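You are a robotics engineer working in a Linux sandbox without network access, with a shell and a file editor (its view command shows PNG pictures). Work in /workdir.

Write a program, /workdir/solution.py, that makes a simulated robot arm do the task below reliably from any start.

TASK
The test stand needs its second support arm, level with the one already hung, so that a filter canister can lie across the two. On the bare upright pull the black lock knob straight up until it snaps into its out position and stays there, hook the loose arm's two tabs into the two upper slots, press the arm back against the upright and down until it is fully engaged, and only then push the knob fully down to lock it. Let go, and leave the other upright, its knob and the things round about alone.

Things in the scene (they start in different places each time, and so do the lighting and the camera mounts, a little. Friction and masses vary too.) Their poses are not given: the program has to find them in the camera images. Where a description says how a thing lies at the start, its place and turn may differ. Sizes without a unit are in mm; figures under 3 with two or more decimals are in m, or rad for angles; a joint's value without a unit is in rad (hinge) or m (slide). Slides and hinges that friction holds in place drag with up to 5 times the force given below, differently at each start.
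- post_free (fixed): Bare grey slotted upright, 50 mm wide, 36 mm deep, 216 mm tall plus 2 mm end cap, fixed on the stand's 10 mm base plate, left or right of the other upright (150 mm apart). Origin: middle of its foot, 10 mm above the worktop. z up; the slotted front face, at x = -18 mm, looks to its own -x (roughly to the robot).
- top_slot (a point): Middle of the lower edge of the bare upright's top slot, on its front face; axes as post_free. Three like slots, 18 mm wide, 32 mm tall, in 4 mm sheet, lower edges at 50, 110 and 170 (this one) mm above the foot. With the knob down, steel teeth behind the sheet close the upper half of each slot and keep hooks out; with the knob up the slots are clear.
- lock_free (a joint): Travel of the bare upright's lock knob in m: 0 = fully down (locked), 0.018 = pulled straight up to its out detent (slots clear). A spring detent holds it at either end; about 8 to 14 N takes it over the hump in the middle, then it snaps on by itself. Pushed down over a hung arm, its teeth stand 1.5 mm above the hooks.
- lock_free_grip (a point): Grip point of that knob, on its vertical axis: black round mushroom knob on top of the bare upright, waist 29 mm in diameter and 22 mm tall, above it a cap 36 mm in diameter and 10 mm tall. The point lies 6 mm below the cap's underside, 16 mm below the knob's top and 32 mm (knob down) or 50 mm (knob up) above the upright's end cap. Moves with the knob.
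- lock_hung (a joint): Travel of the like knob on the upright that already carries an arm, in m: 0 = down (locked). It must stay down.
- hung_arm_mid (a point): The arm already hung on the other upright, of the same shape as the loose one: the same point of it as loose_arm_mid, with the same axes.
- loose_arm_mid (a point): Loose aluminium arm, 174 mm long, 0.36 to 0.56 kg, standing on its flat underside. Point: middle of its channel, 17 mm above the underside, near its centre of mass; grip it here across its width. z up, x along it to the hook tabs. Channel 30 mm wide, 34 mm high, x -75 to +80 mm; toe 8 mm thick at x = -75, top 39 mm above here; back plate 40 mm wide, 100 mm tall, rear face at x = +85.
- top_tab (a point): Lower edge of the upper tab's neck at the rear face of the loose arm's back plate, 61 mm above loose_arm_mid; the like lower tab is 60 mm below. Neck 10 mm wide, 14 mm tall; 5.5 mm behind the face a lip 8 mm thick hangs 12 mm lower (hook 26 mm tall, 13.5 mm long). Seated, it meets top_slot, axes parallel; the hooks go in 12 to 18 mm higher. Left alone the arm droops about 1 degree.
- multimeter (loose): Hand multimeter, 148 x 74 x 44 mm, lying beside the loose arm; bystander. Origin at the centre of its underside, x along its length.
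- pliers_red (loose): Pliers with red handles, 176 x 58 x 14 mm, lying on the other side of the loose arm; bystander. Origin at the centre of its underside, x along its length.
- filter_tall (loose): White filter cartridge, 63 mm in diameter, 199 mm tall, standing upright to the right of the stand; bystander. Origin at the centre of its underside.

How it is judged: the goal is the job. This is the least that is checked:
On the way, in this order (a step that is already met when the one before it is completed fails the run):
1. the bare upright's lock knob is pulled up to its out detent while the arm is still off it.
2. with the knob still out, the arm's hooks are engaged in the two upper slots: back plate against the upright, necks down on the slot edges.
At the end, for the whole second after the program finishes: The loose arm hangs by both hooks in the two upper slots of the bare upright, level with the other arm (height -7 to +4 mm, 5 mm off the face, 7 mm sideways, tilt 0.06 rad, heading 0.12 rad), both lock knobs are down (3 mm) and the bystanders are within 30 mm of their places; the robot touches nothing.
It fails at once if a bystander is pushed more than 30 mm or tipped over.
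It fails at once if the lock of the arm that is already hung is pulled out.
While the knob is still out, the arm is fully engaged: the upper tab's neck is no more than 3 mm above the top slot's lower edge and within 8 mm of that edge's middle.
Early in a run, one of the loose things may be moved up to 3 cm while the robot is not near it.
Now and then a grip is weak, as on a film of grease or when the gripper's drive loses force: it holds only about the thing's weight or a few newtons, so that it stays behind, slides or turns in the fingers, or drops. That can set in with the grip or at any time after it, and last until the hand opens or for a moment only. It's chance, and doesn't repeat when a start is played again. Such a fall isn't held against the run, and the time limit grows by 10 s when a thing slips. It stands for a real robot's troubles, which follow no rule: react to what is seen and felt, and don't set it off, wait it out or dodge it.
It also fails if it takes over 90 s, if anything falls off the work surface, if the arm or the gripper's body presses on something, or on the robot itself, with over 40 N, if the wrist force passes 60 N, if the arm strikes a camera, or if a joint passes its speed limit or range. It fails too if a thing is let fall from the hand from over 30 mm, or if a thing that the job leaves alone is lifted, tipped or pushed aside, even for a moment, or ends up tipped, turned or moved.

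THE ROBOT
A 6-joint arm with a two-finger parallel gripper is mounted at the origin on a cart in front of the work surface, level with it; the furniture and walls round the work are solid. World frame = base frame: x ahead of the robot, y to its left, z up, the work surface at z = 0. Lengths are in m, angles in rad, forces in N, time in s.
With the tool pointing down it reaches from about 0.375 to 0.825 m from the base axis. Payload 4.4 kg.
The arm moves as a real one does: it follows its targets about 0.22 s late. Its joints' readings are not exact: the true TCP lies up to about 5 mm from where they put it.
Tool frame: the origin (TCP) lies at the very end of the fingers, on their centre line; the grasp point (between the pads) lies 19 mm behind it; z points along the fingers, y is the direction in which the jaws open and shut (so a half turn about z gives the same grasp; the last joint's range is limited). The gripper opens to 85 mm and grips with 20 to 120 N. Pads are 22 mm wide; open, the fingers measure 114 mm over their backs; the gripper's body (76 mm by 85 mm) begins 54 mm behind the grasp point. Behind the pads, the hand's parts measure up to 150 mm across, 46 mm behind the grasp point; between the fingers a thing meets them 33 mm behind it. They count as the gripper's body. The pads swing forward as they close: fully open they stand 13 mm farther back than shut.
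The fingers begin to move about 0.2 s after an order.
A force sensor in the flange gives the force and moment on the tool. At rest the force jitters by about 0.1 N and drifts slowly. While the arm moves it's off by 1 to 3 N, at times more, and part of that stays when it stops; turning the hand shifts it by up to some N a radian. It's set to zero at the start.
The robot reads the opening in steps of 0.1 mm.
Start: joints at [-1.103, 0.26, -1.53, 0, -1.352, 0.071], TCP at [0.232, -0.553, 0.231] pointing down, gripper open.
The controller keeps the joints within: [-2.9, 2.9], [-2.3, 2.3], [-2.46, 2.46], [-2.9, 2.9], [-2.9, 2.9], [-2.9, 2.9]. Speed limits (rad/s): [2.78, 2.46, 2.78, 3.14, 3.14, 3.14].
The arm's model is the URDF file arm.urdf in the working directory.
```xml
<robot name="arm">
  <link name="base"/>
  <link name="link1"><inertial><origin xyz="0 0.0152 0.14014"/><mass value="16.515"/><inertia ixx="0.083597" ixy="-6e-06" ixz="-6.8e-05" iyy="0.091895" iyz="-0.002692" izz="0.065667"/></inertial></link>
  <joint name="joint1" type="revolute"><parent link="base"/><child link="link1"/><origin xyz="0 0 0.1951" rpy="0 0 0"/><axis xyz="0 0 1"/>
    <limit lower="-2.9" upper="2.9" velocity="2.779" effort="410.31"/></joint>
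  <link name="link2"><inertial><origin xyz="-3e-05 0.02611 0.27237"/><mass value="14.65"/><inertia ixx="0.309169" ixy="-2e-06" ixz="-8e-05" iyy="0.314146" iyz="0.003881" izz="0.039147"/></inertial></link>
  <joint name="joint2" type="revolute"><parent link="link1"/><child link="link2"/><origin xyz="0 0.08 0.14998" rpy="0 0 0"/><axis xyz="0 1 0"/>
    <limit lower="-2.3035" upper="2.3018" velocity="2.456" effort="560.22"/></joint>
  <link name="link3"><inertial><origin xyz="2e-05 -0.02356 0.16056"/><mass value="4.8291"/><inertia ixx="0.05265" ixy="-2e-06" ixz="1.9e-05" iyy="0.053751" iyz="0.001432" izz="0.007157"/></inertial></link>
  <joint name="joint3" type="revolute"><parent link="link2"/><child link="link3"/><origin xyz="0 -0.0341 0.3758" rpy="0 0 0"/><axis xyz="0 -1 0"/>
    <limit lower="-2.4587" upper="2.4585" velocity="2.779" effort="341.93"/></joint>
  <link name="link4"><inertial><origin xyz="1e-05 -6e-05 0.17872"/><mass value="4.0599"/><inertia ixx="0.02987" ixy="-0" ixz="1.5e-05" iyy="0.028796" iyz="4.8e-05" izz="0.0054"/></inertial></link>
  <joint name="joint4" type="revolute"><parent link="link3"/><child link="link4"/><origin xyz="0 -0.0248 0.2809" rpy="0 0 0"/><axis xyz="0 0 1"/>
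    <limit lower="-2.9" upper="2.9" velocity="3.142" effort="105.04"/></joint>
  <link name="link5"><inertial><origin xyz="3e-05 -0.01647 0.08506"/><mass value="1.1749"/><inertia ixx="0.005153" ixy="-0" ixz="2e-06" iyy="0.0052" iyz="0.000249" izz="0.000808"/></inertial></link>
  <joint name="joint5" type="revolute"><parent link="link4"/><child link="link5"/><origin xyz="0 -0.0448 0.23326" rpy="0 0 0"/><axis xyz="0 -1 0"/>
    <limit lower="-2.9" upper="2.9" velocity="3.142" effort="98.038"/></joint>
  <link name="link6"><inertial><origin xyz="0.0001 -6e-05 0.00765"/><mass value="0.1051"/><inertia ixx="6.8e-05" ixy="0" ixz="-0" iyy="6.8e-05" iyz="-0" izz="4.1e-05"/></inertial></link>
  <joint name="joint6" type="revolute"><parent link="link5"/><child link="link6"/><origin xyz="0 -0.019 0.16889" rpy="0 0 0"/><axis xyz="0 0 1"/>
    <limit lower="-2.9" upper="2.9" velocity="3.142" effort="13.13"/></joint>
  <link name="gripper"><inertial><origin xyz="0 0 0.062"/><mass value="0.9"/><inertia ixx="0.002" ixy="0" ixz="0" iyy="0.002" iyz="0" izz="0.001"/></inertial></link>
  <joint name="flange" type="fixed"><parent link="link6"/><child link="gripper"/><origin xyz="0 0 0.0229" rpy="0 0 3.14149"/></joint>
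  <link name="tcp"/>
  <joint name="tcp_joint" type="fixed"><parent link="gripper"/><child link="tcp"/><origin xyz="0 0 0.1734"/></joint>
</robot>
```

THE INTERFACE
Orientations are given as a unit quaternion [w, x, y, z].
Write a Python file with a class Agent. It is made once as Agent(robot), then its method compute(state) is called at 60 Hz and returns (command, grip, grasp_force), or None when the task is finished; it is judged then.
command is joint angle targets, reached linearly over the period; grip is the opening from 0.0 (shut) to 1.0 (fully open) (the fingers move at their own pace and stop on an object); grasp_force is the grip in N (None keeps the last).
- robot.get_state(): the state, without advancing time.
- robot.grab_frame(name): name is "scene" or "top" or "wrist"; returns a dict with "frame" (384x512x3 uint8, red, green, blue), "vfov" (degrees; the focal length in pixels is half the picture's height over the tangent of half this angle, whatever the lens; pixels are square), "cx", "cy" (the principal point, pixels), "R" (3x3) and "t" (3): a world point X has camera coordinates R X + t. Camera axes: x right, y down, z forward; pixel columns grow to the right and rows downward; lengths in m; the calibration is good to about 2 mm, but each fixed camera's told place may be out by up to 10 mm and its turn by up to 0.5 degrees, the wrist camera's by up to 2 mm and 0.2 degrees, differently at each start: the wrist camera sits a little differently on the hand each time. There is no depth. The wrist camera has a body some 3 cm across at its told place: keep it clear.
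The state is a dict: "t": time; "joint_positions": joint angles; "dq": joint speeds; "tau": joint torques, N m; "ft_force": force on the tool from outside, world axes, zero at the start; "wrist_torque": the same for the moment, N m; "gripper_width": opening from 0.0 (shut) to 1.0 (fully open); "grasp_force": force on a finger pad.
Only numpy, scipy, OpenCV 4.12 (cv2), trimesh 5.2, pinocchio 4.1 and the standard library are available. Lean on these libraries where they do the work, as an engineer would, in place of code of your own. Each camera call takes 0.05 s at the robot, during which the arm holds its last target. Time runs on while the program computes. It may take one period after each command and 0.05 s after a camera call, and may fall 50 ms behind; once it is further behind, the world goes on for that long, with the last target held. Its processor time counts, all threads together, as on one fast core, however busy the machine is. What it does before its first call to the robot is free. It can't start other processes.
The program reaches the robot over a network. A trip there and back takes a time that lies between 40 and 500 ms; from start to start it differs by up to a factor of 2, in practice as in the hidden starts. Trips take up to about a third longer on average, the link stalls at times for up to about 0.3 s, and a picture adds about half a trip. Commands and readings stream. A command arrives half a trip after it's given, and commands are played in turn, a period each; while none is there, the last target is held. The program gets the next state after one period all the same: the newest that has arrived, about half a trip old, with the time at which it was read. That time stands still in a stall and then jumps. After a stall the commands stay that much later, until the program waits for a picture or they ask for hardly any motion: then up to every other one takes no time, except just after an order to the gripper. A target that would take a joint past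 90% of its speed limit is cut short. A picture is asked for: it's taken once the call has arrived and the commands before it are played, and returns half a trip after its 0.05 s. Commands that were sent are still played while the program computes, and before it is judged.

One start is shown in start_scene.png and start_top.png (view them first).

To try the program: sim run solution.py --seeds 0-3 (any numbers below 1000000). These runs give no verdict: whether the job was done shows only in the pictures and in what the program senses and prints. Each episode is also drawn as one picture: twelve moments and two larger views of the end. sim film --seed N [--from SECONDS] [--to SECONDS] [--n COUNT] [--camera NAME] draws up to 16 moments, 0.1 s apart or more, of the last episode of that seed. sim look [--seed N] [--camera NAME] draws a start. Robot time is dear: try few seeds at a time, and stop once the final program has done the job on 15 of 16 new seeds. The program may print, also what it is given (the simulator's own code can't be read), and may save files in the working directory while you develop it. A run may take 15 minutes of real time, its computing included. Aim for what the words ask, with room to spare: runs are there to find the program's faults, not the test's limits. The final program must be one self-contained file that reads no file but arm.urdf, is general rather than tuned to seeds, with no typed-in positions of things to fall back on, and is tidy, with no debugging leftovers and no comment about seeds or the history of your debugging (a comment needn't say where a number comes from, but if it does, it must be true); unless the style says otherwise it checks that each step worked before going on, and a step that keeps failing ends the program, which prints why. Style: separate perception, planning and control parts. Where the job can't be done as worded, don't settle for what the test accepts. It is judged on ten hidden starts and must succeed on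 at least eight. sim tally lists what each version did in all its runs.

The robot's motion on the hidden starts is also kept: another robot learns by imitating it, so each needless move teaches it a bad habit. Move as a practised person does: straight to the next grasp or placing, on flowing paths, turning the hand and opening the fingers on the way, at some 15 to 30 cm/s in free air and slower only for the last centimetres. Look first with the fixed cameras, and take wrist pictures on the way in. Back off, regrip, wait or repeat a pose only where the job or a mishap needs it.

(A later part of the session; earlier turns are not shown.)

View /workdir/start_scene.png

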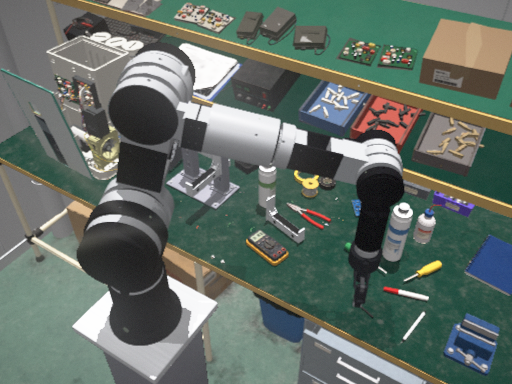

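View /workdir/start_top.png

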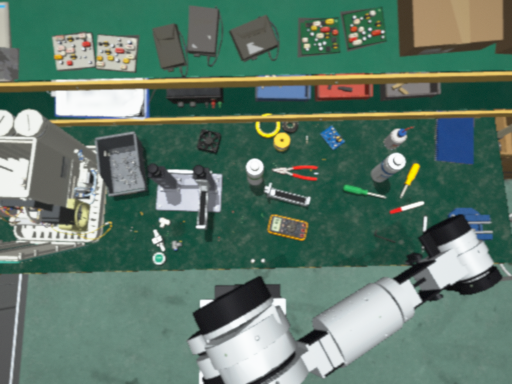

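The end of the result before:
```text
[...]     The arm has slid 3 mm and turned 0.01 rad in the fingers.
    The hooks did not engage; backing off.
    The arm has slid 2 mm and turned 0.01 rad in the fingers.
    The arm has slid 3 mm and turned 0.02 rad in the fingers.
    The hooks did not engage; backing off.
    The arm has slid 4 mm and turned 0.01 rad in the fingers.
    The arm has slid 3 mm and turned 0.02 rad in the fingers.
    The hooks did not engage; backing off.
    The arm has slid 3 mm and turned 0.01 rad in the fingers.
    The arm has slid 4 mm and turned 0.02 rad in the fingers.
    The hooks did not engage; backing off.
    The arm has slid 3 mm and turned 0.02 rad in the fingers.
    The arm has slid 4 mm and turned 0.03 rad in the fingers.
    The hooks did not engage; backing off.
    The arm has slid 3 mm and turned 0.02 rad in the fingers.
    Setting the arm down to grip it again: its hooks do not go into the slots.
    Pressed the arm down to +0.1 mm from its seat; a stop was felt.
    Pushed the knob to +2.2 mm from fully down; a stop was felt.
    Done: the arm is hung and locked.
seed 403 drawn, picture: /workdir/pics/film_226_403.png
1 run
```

```bash
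cd /workdir && python dev/plan.py | grep -v " L0" ; python dev/show.py ee6af 15.5 21 6 | sed -n '/pick/,$p' | cut -c1-210 | head -130
```

View /workdir/pics/m.png

```text
8.47 hang_arm/bring_arm/pick/approach/until [0.594 0.287 0.29  0.178 0.298] [-0.   0.5 -0.7] F [ 0.3 -8.4 -2.3] M [-0.4   0.24 -0.2 ] w 44.4 g 0 cpu 111
  PIC 5 wrist 11.275
     fit [ 0.48  -0.183  0.013] [-0.001 -0.    -2.889] 0.85 181
11.14 hang_arm/bring_arm/pick/approach/until [ 0.475 -0.113  0.153  0.24   0.037] [ -4.2 -57.4 -53.3] F [ 0.9 -8.2 -1.2] M [-0.39  0.01 -0.1 ] w 54.0 g 0 cpu 34
12.23 hang_arm/bring_arm/pick/grip/until [ 0.48  -0.184  0.031  0.253  0.002] [-2.8  0.5 -6.3] F [ 1.5 -8.4 -0.1] M [-0.42 -0.07 -0.08] w 49.0 g 0 cpu 0
  PIC 6 wrist 12.8583
     fit [ 0.48  -0.183  0.014] [ 0.002  0.003 -2.882] 0.88 116
12.72 hang_arm/bring_arm/carry/until [ 0.478 -0.184  0.026  0.253  0.001] [-1.   0.4 -1.1] F [ 2.  -2.8 32.2] M [ 0.82 -0.12 -0.15] w 28.8 g 75 cpu 87
  PIC 7 wrist 13.5917
     fit [ 0.473 -0.181  0.041] [-0.006 -0.009 -2.855] 0.85 117
13.44 hang_arm/bring_arm/carry/approach/until [ 0.473 -0.182  0.042  0.259 -0.01 ] [ 3.8  4.8 63.6] F [ 1.8 -8.2 -5.9] M [-0.39 -0.09 -0.08] w 28.8 g 74 cpu 18
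15.51 hang_arm/bring_arm/carry/approach/until [ 0.447  0.203  0.194  3.145 -0.002] [ 10.1  54.9 -37.5] F [ 9.9 -0.7 -4.7] M [ 0.05 -0.47  0.01] w 28.5 g 80 cpu 0
15.61 hang_arm/bring_arm/carry/approach/until [ 0.449  0.224  0.183  3.234 -0.001] [ 11.7  38.2 -35.3] F [10.1  0.5 -4.4] M [ 0.12 -0.45  0.01] w 28.5 g 80 cpu 0
  PIC 8 wrist 15.8083
     fit [0.451 0.241 0.154] [-0.001 -0.009  0.149] 0.79 122
15.66 hang_arm/bring_arm/hook/until [ 0.45   0.233  0.177  3.261 -0.   ] [ 11.6  30.6 -31.9] F [ 9.8  1.2 -4.3] M [ 0.13 -0.49  0.01] w 28.5 g 80 cpu 19
15.86 hang_arm/bring_arm/hook/until [0.457 0.252 0.154 3.305 0.004] [  5.9  11.1 -10.8] F [10.3  1.3 -4.8] M [ 0.1  -0.47  0.01] w 28.5 g 80 cpu 1
15.96 hang_arm/bring_arm/hook/until [0.459 0.257 0.148 3.311 0.004] [ 4.5  7.1 -4.2] F [10.1  1.  -4.7] M [ 0.08 -0.45  0.  ] w 28.5 g 80 cpu 0
16.05 hang_arm/bring_arm/hook/until [0.461 0.259 0.146 3.315 0.002] [ 5.7  4.9 -1. ] F [ 9.7  0.6 -5.6] M [ 0.07 -0.46  0.01] w 28.5 g 80 cpu 0
16.15 hang_arm/bring_arm/hook/until [0.463 0.261 0.147 3.317 0.   ] [ 8.5  3.9 -1. ] F [ 9.3  0.6 -5.9] M [ 0.02 -0.42  0.02] w 28.5 g 80 cpu 0
16.26 hang_arm/bring_arm/hook/until [ 0.467  0.264  0.148  3.321 -0.003] [ 7.9  1.9 -2.3] F [ 9.1  0.4 -5.6] M [ 0.03 -0.43  0.02] w 28.5 g 80 cpu 0
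16.36 hang_arm/bring_arm/hook/until [ 0.47   0.266  0.148  3.324 -0.003] [ 5.8 -0.4 -2.8] F [ 9.2  1.  -4.4] M [ 0.05 -0.44  0.  ] w 28.5 g 80 cpu 1
16.45 hang_arm/bring_arm/hook/until [0.472 0.268 0.147 3.325 0.003] [ 5.1 -1.6 -1.5] F [ 9.5  1.2 -4.7] M [ 0.07 -0.43  0.02] w 28.5 g 80 cpu 0
16.55 hang_arm/bring_arm/hook/until [0.474 0.267 0.145 3.323 0.009] [ 4.6 -1.   0.6] F [ 9.8  0.6 -4.9] M [ 0.04 -0.47 -0.01] w 28.5 g 80 cpu 0
16.65 hang_arm/bring_arm/hook/until [0.475 0.267 0.144 3.321 0.012] [4.6 0.2 1.5] F [10.   0.7 -4.9] M [ 0.05 -0.47  0.01] w 28.5 g 80 cpu 0
16.71 hang_arm/bring_arm/hook/push [0.476 0.266 0.144 3.321 0.012] [4.4 0.6 1.3] F [ 9.8  1.  -4.5] M [ 0.06 -0.47 -0.  ] w 28.5 g 80 cpu 1
16.76 hang_arm/bring_arm/hook/push [0.477 0.266 0.145 3.32  0.012] [4.2 0.7 0.8] F [ 9.3  0.6 -5.1] M [ 0.04 -0.43  0.01] w 28.5 g 80 cpu 1
16.86 hang_arm/bring_arm/hook/push [0.479 0.267 0.146 3.32  0.01 ] [ 3.7  0.5 -0.6] F [ 9.3  1.  -5.3] M [ 0.05 -0.45  0.  ] w 28.5 g 80 cpu 0
16.96 hang_arm/bring_arm/hook/push [0.48  0.267 0.147 3.319 0.009] [ 3.4  0.4 -1.1] F [ 9.9  0.9 -4.7] M [ 0.05 -0.46  0.01] w 28.5 g 80 cpu 0
17.06 hang_arm/bring_arm/hook/push [0.482 0.267 0.146 3.319 0.01 ] [ 3.5  0.5 -0.8] F [ 9.6  1.  -4.7] M [ 0.04 -0.46  0.01] w 28.5 g 80 cpu 0
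17.16 hang_arm/bring_arm/hook/push [0.483 0.267 0.146 3.319 0.011] [ 3.9  0.7 -0. ] F [ 9.8  1.3 -5.1] M [ 0.06 -0.48  0.02] w 28.5 g 80 cpu 0
17.25 hang_arm/bring_arm/hook/push [0.483 0.267 0.145 3.319 0.013] [4.9 1.  0.4] F [ 5.4  0.8 -4.5] M [0.01 0.14 0.04] w 28.5 g 80 cpu 0
  PIC 9 wrist 17.4083
     fit [0.482 0.267 0.13 ] [0.    0.009 0.181] 0.78 122
17.27 hang_arm/bring_arm/hook/approach/until [0.483 0.267 0.145 3.319 0.013] [-2.  -0.3  0.5] F [ 3.4  0.4 -4.4] M [-0.03  0.4   0.05] w 28.5 g 80 cpu 15
17.50 hang_arm/bring_arm/hook/approach/until [0.487 0.268 0.146 3.319 0.011] [-6.2 -1.4 -0.3] F [10.   0.4 -3.9] M [ 0.06 -0.55  0.03] w 28.5 g 81 cpu 0
17.60 hang_arm/bring_arm/hook/approach/until [0.488 0.268 0.146 3.319 0.011] [-10.2  -2.1  -0.1] F [10.   0.7 -3.6] M [ 0.06 -0.59 -0.  ] w 28.5 g 81 cpu 0
17.69 hang_arm/bring_arm/hook/approach/until [0.487 0.268 0.146 3.319 0.012] [-16.8  -3.1   0. ] F [11.   1.2 -3.1] M [ 0.14 -0.74  0.02] w 28.5 g 81 cpu 0
17.80 hang_arm/bring_arm/hook/approach/until [0.483 0.266 0.145 3.315 0.015] [-18.4  -1.7   1. ] F [11.1  1.4 -3.9] M [ 0.16 -0.71  0.01] w 28.5 g 80 cpu 0
17.89 hang_arm/bring_arm/hook/approach/until [0.477 0.264 0.144 3.315 0.017] [-13.5  -0.    1.7] F [10.4  0.5 -5.1] M [ 0.04 -0.52  0.01] w 28.5 g 80 cpu 1
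  PIC 10 wrist 18.1
     fit [0.467 0.263 0.131] [ 0.001 -0.001  0.18 ] 0.78 119
17.95 hang_arm/bring_arm/hook/until [0.473 0.263 0.144 3.315 0.015] [-9.5  0.2  1.6] F [10.3  1.  -5.2] M [ 0.05 -0.51  0.  ] w 28.5 g 80 cpu 19
18.15 hang_arm/bring_arm/hook/until [0.464 0.264 0.148 3.318 0.005] [-1.1 -0.6 -2.3] F [10.4  0.7 -5. ] M [ 0.04 -0.46  0.01] w 28.5 g 80 cpu 0
18.25 hang_arm/bring_arm/hook/until [0.464 0.265 0.149 3.318 0.003] [ 0.1 -1.1 -3.5] F [ 9.9  0.6 -5.6] M [ 0.03 -0.46  0.01] w 28.5 g 80 cpu 0
18.30 hang_arm/bring_arm/hook/until [0.464 0.265 0.149 3.318 0.003] [ 3.3 -0.6 -5.1] F [10.2  0.6 -5.5] M [ 0.05 -0.47  0.01] w 28.5 g 80 cpu 0
18.30 hang_arm/bring_arm/hook/until [0.464 0.265 0.149 3.318 0.003] [ 7.5  0.2 -6.8] F [10.2  0.6 -5.5] M [ 0.05 -0.47  0.01] w 28.5 g 80 cpu 1
18.54 hang_arm/bring_arm/hook/until [0.463 0.264 0.146 3.318 0.008] [11.5  1.3 -4.8] F [10.4  0.4 -4.7] M [ 0.05 -0.5   0.02] w 28.5 g 80 cpu 0
18.65 hang_arm/bring_arm/hook/until [0.462 0.264 0.143 3.318 0.013] [13.9  2.2 -2.2] F [10.3  1.5 -4.9] M [ 0.09 -0.47 -0.01] w 28.5 g 80 cpu 0
18.74 hang_arm/bring_arm/hook/until [0.462 0.264 0.141 3.32  0.015] [15.5  2.6 -0.7] F [ 9.7  0.6 -5.1] M [ 0.04 -0.44  0.02] w 28.5 g 80 cpu 0
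18.84 hang_arm/bring_arm/hook/until [0.465 0.265 0.142 3.322 0.014] [14.1  1.3 -0.9] F [ 9.4  1.4 -5.5] M [ 0.07 -0.42 -0.  ] w 28.5 g 80 cpu 0
18.95 hang_arm/bring_arm/hook/until [0.47  0.267 0.142 3.322 0.011] [ 9.7  0.  -1.3] F [ 9.6  0.9 -4.6] M [ 0.07 -0.46  0.01] w 28.5 g 80 cpu 0
19.05 hang_arm/bring_arm/hook/until [0.474 0.267 0.141 3.32  0.012] [ 7.1  0.1 -0.2] F [ 9.5  0.8 -5.2] M [ 0.06 -0.49  0.01] w 28.5 g 80 cpu 0
19.15 hang_arm/bring_arm/hook/until [0.475 0.266 0.14  3.32  0.015] [7.  1.1 1.2] F [ 9.6  0.8 -5.1] M [ 0.03 -0.44  0.01] w 28.5 g 80 cpu 0
19.23 hang_arm/bring_arm/hook/push [0.476 0.266 0.139 3.319 0.016] [7.2 1.6 1.4] F [ 9.8  0.8 -5.3] M [ 0.04 -0.48  0.01] w 28.5 g 80 cpu 1
19.25 hang_arm/bring_arm/hook/push [0.477 0.266 0.139 3.319 0.016] [7.2 1.6 1.3] F [ 9.6  0.8 -4.9] M [ 0.03 -0.47  0.01] w 28.5 g 80 cpu 0
19.34 hang_arm/bring_arm/hook/push [0.478 0.266 0.14  3.319 0.014] [7.  1.5 0.3] F [ 9.6  0.7 -4.8] M [ 0.05 -0.48  0.01] w 28.5 g 80 cpu 0
19.43 hang_arm/bring_arm/hook/push [0.48  0.267 0.141 3.319 0.013] [ 6.8  1.2 -0.7] F [ 9.6  0.7 -5.4] M [ 0.05 -0.46  0.01] w 28.5 g 80 cpu 0
19.55 hang_arm/bring_arm/hook/push [0.481 0.267 0.142 3.319 0.012] [ 6.8  1.2 -0.9] F [10.   0.4 -5.1] M [ 0.05 -0.5   0.02] w 28.5 g 80 cpu 0
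19.64 hang_arm/bring_arm/hook/push [0.482 0.267 0.141 3.319 0.013] [ 7.5  1.4 -0.4] F [ 9.8  0.7 -5. ] M [ 0.05 -0.46  0.01] w 28.5 g 80 cpu 0
  PIC 11 wrist 20.1083
     fit [0.482 0.266 0.124] [-0.004  0.008  0.185] 0.75 122
19.73 hang_arm/bring_arm/hook/approach/until [0.483 0.267 0.141 3.32  0.015] [-2.  -0.1  0.1] F [ 3.4  0.7 -4.8] M [0.07 0.32 0.11] w 28.5 g 80 cpu 30
20.12 hang_arm/bring_arm/hook/approach/until [0.485 0.266 0.139 3.321 0.025] [-3.5  0.6  2. ] F [-28.8  -5.    0.7] M [-0.79  5.17 -0.01] w 28.5 g 81 cpu 1
20.22 hang_arm/bring_arm/hook/approach/until [0.485 0.266 0.138 3.322 0.028] [-4.8  0.6  2.7] F [-39.5  -3.8   5.3] M [-0.6   7.06  0.25] w 28.5 g 82 cpu 0
20.33 hang_arm/bring_arm/hook/approach/until [0.485 0.266 0.138 3.322 0.028] [-9.6 -0.2  4.1] F [-29.2  -1.8  -2.2] M [-0.28  5.38  0.3 ] w 28.5 g 81 cpu 0
20.43 hang_arm/bring_arm/hook/approach/until [0.484 0.265 0.139 3.32  0.026] [-15.6  -0.7   5.3] F [ 4.5  1.4 -6.1] M [0.11 0.3  0.1 ] w 28.5 g 80 cpu 0
20.53 hang_arm/bring_arm/hook/approach/until [0.482 0.264 0.141 3.316 0.022] [-17.9  -0.4   5. ] F [11.3  0.9 -4.8] M [ 0.06 -0.58  0.02] w 28.5 g 80 cpu 0
20.63 hang_arm/bring_arm/hook/approach/until [0.476 0.263 0.142 3.315 0.02 ] [-12.9   0.4   3.8] F [10.6  1.3 -5.3] M [ 0.06 -0.53  0.  ] w 28.5 g 80 cpu 0
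  PIC 12 wrist 20.8333
     fit [0.467 0.262 0.129] [-0.002  0.005  0.183] 0.77 122
20.68 hang_arm/bring_arm/hook/until [0.473 0.263 0.143 3.316 0.019] [-9.2  0.8  2.8] F [10.6  0.7 -5.2] M [ 0.05 -0.49 -0.  ] w 28.5 g 80 cpu 14
20.88 hang_arm/bring_arm/hook/until [0.465 0.264 0.148 3.32  0.012] [-1.9  0.2 -2.4] F [ 9.9  1.1 -5.1] M [ 0.06 -0.48  0.01] w 28.5 g 80 cpu 1
20.98 hang_arm/bring_arm/hook/until [0.465 0.264 0.149 3.32  0.011] [-0.9 -0.2 -2.1] F [10.5  1.  -5.2] M [ 0.06 -0.51  0.01] w 28.5 g 80 cpu 0
21.76 hang_arm/bring_arm/hook/push [0.476 0.267 0.15  3.32  0.013] [4.9 0.2 0.8] F [ 9.8  1.  -5.4] M [ 0.06 -0.48  0.01] w 28.5 g 80 cpu 0
  PIC 13 wrist 22.5667
     fit [0.483 0.267 0.135] [-0.001  0.003  0.182] 0.78 122
22.37 hang_arm/bring_arm/hook/approach/until [0.484 0.267 0.151 3.319 0.014] [-2.  -0.2  0.3] F [ 2.6  0.2 -5.5] M [-0.04  0.45  0.05] w 28.5 g 80 cpu 17
  PIC 14 wrist 23.4667
     fit [0.463 0.264 0.133] [0.002 0.    0.182] 0.78 122
23.27 hang_arm/bring_arm/hook/until [0.466 0.264 0.149 3.319 0.014] [-2.3 -0.  -2.1] F [ 9.8  0.7 -5.1] M [ 0.03 -0.44  0.02] w 28.5 g 80 cpu 13
24.33 hang_arm/bring_arm/hook/push [0.476 0.272 0.145 3.319 0.013] [ 4.  -0.7  1.8] F [ 9.9  0.6 -5.5] M [ 0.05 -0.48  0.01] w 28.5 g 80 cpu 0
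24.44 hang_arm/bring_arm/hook [0.477 0.273 0.145 3.319 0.012] [ 4.6 -1.3  1. ] F [ 9.4  0.6 -4.8] M [ 0.02 -0.46  0.01] w 28.5 g 80 cpu 0
24.62 hang_arm/bring_arm/hook/push [0.479 0.274 0.147 3.322 0.011] [ 2.8 -1.8 -0.7] F [ 9.6  1.5 -5.2] M [ 0.08 -0.47  0.01] w 28.5 g 80 cpu 0
  PIC 15 wrist 25.375
     fit [0.482 0.272 0.13 ] [-0.001  0.002  0.185] 0.77 123
25.13 hang_arm/bring_arm/hook/approach/until [0.483 0.272 0.147 3.319 0.014] [-2.  -0.4 -0.2] F [ 2.9  0.3 -6.2] M [-0.07  0.49  0.05] w 28.5 g 80 cpu 21
  PIC 16 wrist 26.05
     fit [0.468 0.264 0.132] [-0.001 -0.003  0.181] 0.76 122
25.93 hang_arm/bring_arm/hook/until [0.473 0.265 0.146 3.316 0.018] [-9.7 -1.7  0.3] F [ 9.7  1.3 -5. ] M [ 0.04 -0.46  0.01] w 28.5 g 80 cpu 13
26.93 hang_arm/bring_arm/hook/push [0.478 0.262 0.145 3.319 0.021] [3.8 0.3 1.3] F [10.3  0.6 -5.3] M [ 0.03 -0.51  0.01] w 28.5 g 80 cpu 1
27.48 hang_arm/bring_arm/hook [0.485 0.262 0.146 3.319 0.022] [5.2 0.9 0.3] F [ 9.   0.8 -5.2] M [ 0.05 -0.42  0.01] w 28.5 g 80 cpu 0
  PIC 17 wrist 27.8083
     fit [0.483 0.262 0.129] [-0.001  0.002  0.183] 0.77 125
27.57 hang_arm/bring_arm/hook/approach/until [0.485 0.262 0.146 3.319 0.024] [-2.  -0.3  0.6] F [-1.  -0.4 -5.7] M [-0.08  0.98  0.02] w 28.5 g 80 cpu 21
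  PIC 18 wrist 28.5333
     fit [0.467 0.262 0.131] [-0.001  0.005  0.182] 0.77 122
28.39 hang_arm/bring_arm/set_down/play/until [0.473 0.262 0.146 3.315 0.029] [-9.7  2.2  1.1] F [11.1  0.9 -5.3] M [ 0.04 -0.51  0.01] w 28.5 g 80 cpu 68
31.55 hang_arm/bring_arm/set_down/push [ 0.481 -0.182  0.089  0.253  0.006] [ -2.6  -1.1 -32.7] F [ 0.6 -8.7 -5. ] M [-0.42 -0.04 -0.07] w 28.5 g 80 cpu 0
32.13 hang_arm/bring_arm/set_down [ 0.478 -0.183  0.052  0.253  0.   ] [ 0.2 -0.1 -7.2] F [ 0.8 -8.6 -5.6] M [-0.4  -0.05 -0.08] w 28.5 g 80 cpu 0
32.29 hang_arm/bring_arm/set_down/push [ 0.478 -0.183  0.048  0.253  0.   ] [ 0.3 -0.1 -2.8] F [ 1.1 -9.  -5. ] M [-0.4  -0.07 -0.1 ] w 28.5 g 80 cpu 0
33.98 hang_arm/bring_arm/set_down [ 0.478 -0.183  0.038  0.253  0.001] [-0.   0.  -2.9] F [ 1.2 -8.9 -5. ] M [-0.42 -0.07 -0.09] w 28.5 g 80 cpu 0
34.06 hang_arm/bring_arm/set_down/push [ 0.478 -0.183  0.037  0.253  0.001] [-0.  -0.  -2.5] F [ 1.2 -9.  -5.1] M [-0.41 -0.07 -0.08] w 28.5 g 80 cpu 0
35.42 hang_arm/bring_arm/set_down/release/until [ 0.478 -0.183  0.03   0.253  0.002] [-0.3  0.1  0. ] F [-3.3 -9.3 10.4] M [-0.15 -0.35 -0.02] w 28.5 g 82 cpu 0
36.02 hang_arm/bring_arm/set_down/find_arm_again/approach/until [ 0.478 -0.183  0.029  0.253  0.002] [-0.3  0.1  0.6] F [ 0.6 -9.2  0. ] M [-0.43 -0.02 -0.09] w 53.8 g 0 cpu 1
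  PIC 19 wrist 37.2417
     fit [ 0.48  -0.182  0.015] [-0.    -0.001 -2.887] 0.99 256
  PIC 20 wrist 37.3833
     fit [ 0.48  -0.182  0.015] [-0.    -0.001 -2.887] 1.0 258
37.06 hang_arm/bring_arm/pick/approach/until [ 0.477 -0.183  0.106  0.253  0.004] [ 1.4 -0.4 14.4] F [ 0.7 -8.7 -0.6] M [-0.4  -0.03 -0.07] w 54.0 g 0 cpu 104
38.68 hang_arm/bring_arm/pick/grip/until [ 0.477 -0.183  0.033  0.255 -0.002] [ 0.4 -0.  -7.7] F [ 1.4 -7.9 -0.2] M [-0.41 -0.07 -0.08] w 49.0 g 0 cpu 1
  PIC 21 wrist 39.3
     fit [ 0.48  -0.183  0.014] [ 0.     0.001 -2.88 ] 0.87 116
39.16 hang_arm/bring_arm/carry/until [ 0.477 -0.183  0.025  0.256 -0.001] [-0.   0.2 -0.1] F [ 1.2 -3.9 36. ] M [ 0.5  -0.01 -0.13] w 28.9 g 74 cpu 68
  PIC 22 wrist 40.0333
     fit [ 0.474 -0.181  0.04 ] [-0.005 -0.004 -2.862] 0.86 116
39.88 hang_arm/bring_arm/carry/approach/until [ 0.473 -0.182  0.04   0.257 -0.01 ] [ 3.7  3.9 61. ] F [ 1.5 -8.3 -6. ] M [-0.4  -0.08 -0.09] w 28.8 g 74 cpu 15
  PIC 23 wrist 42.5333
     fit [0.455 0.253 0.142] [-0.002  0.003  0.168] 0.82 116
42.25 hang_arm/bring_arm/hook/until [ 0.451  0.232  0.177  3.258 -0.003] [ 12.9  31.7 -35.3] F [10.2  1.1 -4.8] M [ 0.11 -0.45  0.03] w 28.8 g 74 cpu 17
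43.38 hang_arm/bring_arm/hook/push [ 0.477  0.268  0.14   3.321 -0.003] [ 3.9 -0.7  1.6] F [ 9.7  0.5 -5.2] M [ 0.04 -0.45  0.01] w 28.8 g 74 cpu 0
44.23 hang_arm/bring_arm/hook [ 0.489  0.268  0.142  3.319 -0.003] [ 4.9  0.8 -0.1] F [ 9.   1.5 -5.2] M [ 0.09 -0.42 -0.  ] w 28.8 g 74 cpu 0
44.37 hang_arm/bring_arm/hook/push [ 0.491  0.269  0.142  3.319 -0.003] [ 2.8  0.5 -0.1] F [ 9.5  0.6 -5.6] M [ 0.03 -0.45  0.01] w 28.8 g 74 cpu 0
  PIC 24 wrist 45.6167
     fit [0.496 0.269 0.131] [-0.001 -0.004  0.179] 0.78 116
45.42 hang_arm/bring_arm/hook/press_down/push [ 0.499  0.27   0.142  3.319 -0.001] [ 0.2  0.1 -0.3] F [ 2.7 -0.5 -7.1] M [-0.08  0.34  0.11] w 28.8 g 74 cpu 21
45.78 hang_arm/bring_arm/hook/press_down [0.499 0.27  0.141 3.32  0.004] [-2.7 -1.1 -3.9] F [-12.9  -2.8  -1.6] M [-0.37  2.55  0.1 ] w 28.8 g 75 cpu 0
45.91 hang_arm/bring_arm/hook/press_down/push [0.499 0.27  0.141 3.32  0.004] [-2.7 -1.1 -4.2] F [-12.8  -2.7  -2.6] M [-0.4   2.55  0.1 ] w 28.8 g 75 cpu 0
46.88 hang_arm/let_go/release/until [ 0.498  0.269  0.127  3.318 -0.002] [-0.6  0.  -1.7] F [16.9  2.   8.9] M [ 0.37 -2.35 -0.  ] w 28.8 g 76 cpu 1
47.31 hang_arm/let_go/until [ 0.498  0.269  0.125  3.319 -0.003] [-1.  -0.   0.7] F [10.1  0.7  0. ] M [ 0.05 -0.48  0.01] w 42.1 g 0 cpu 23
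```

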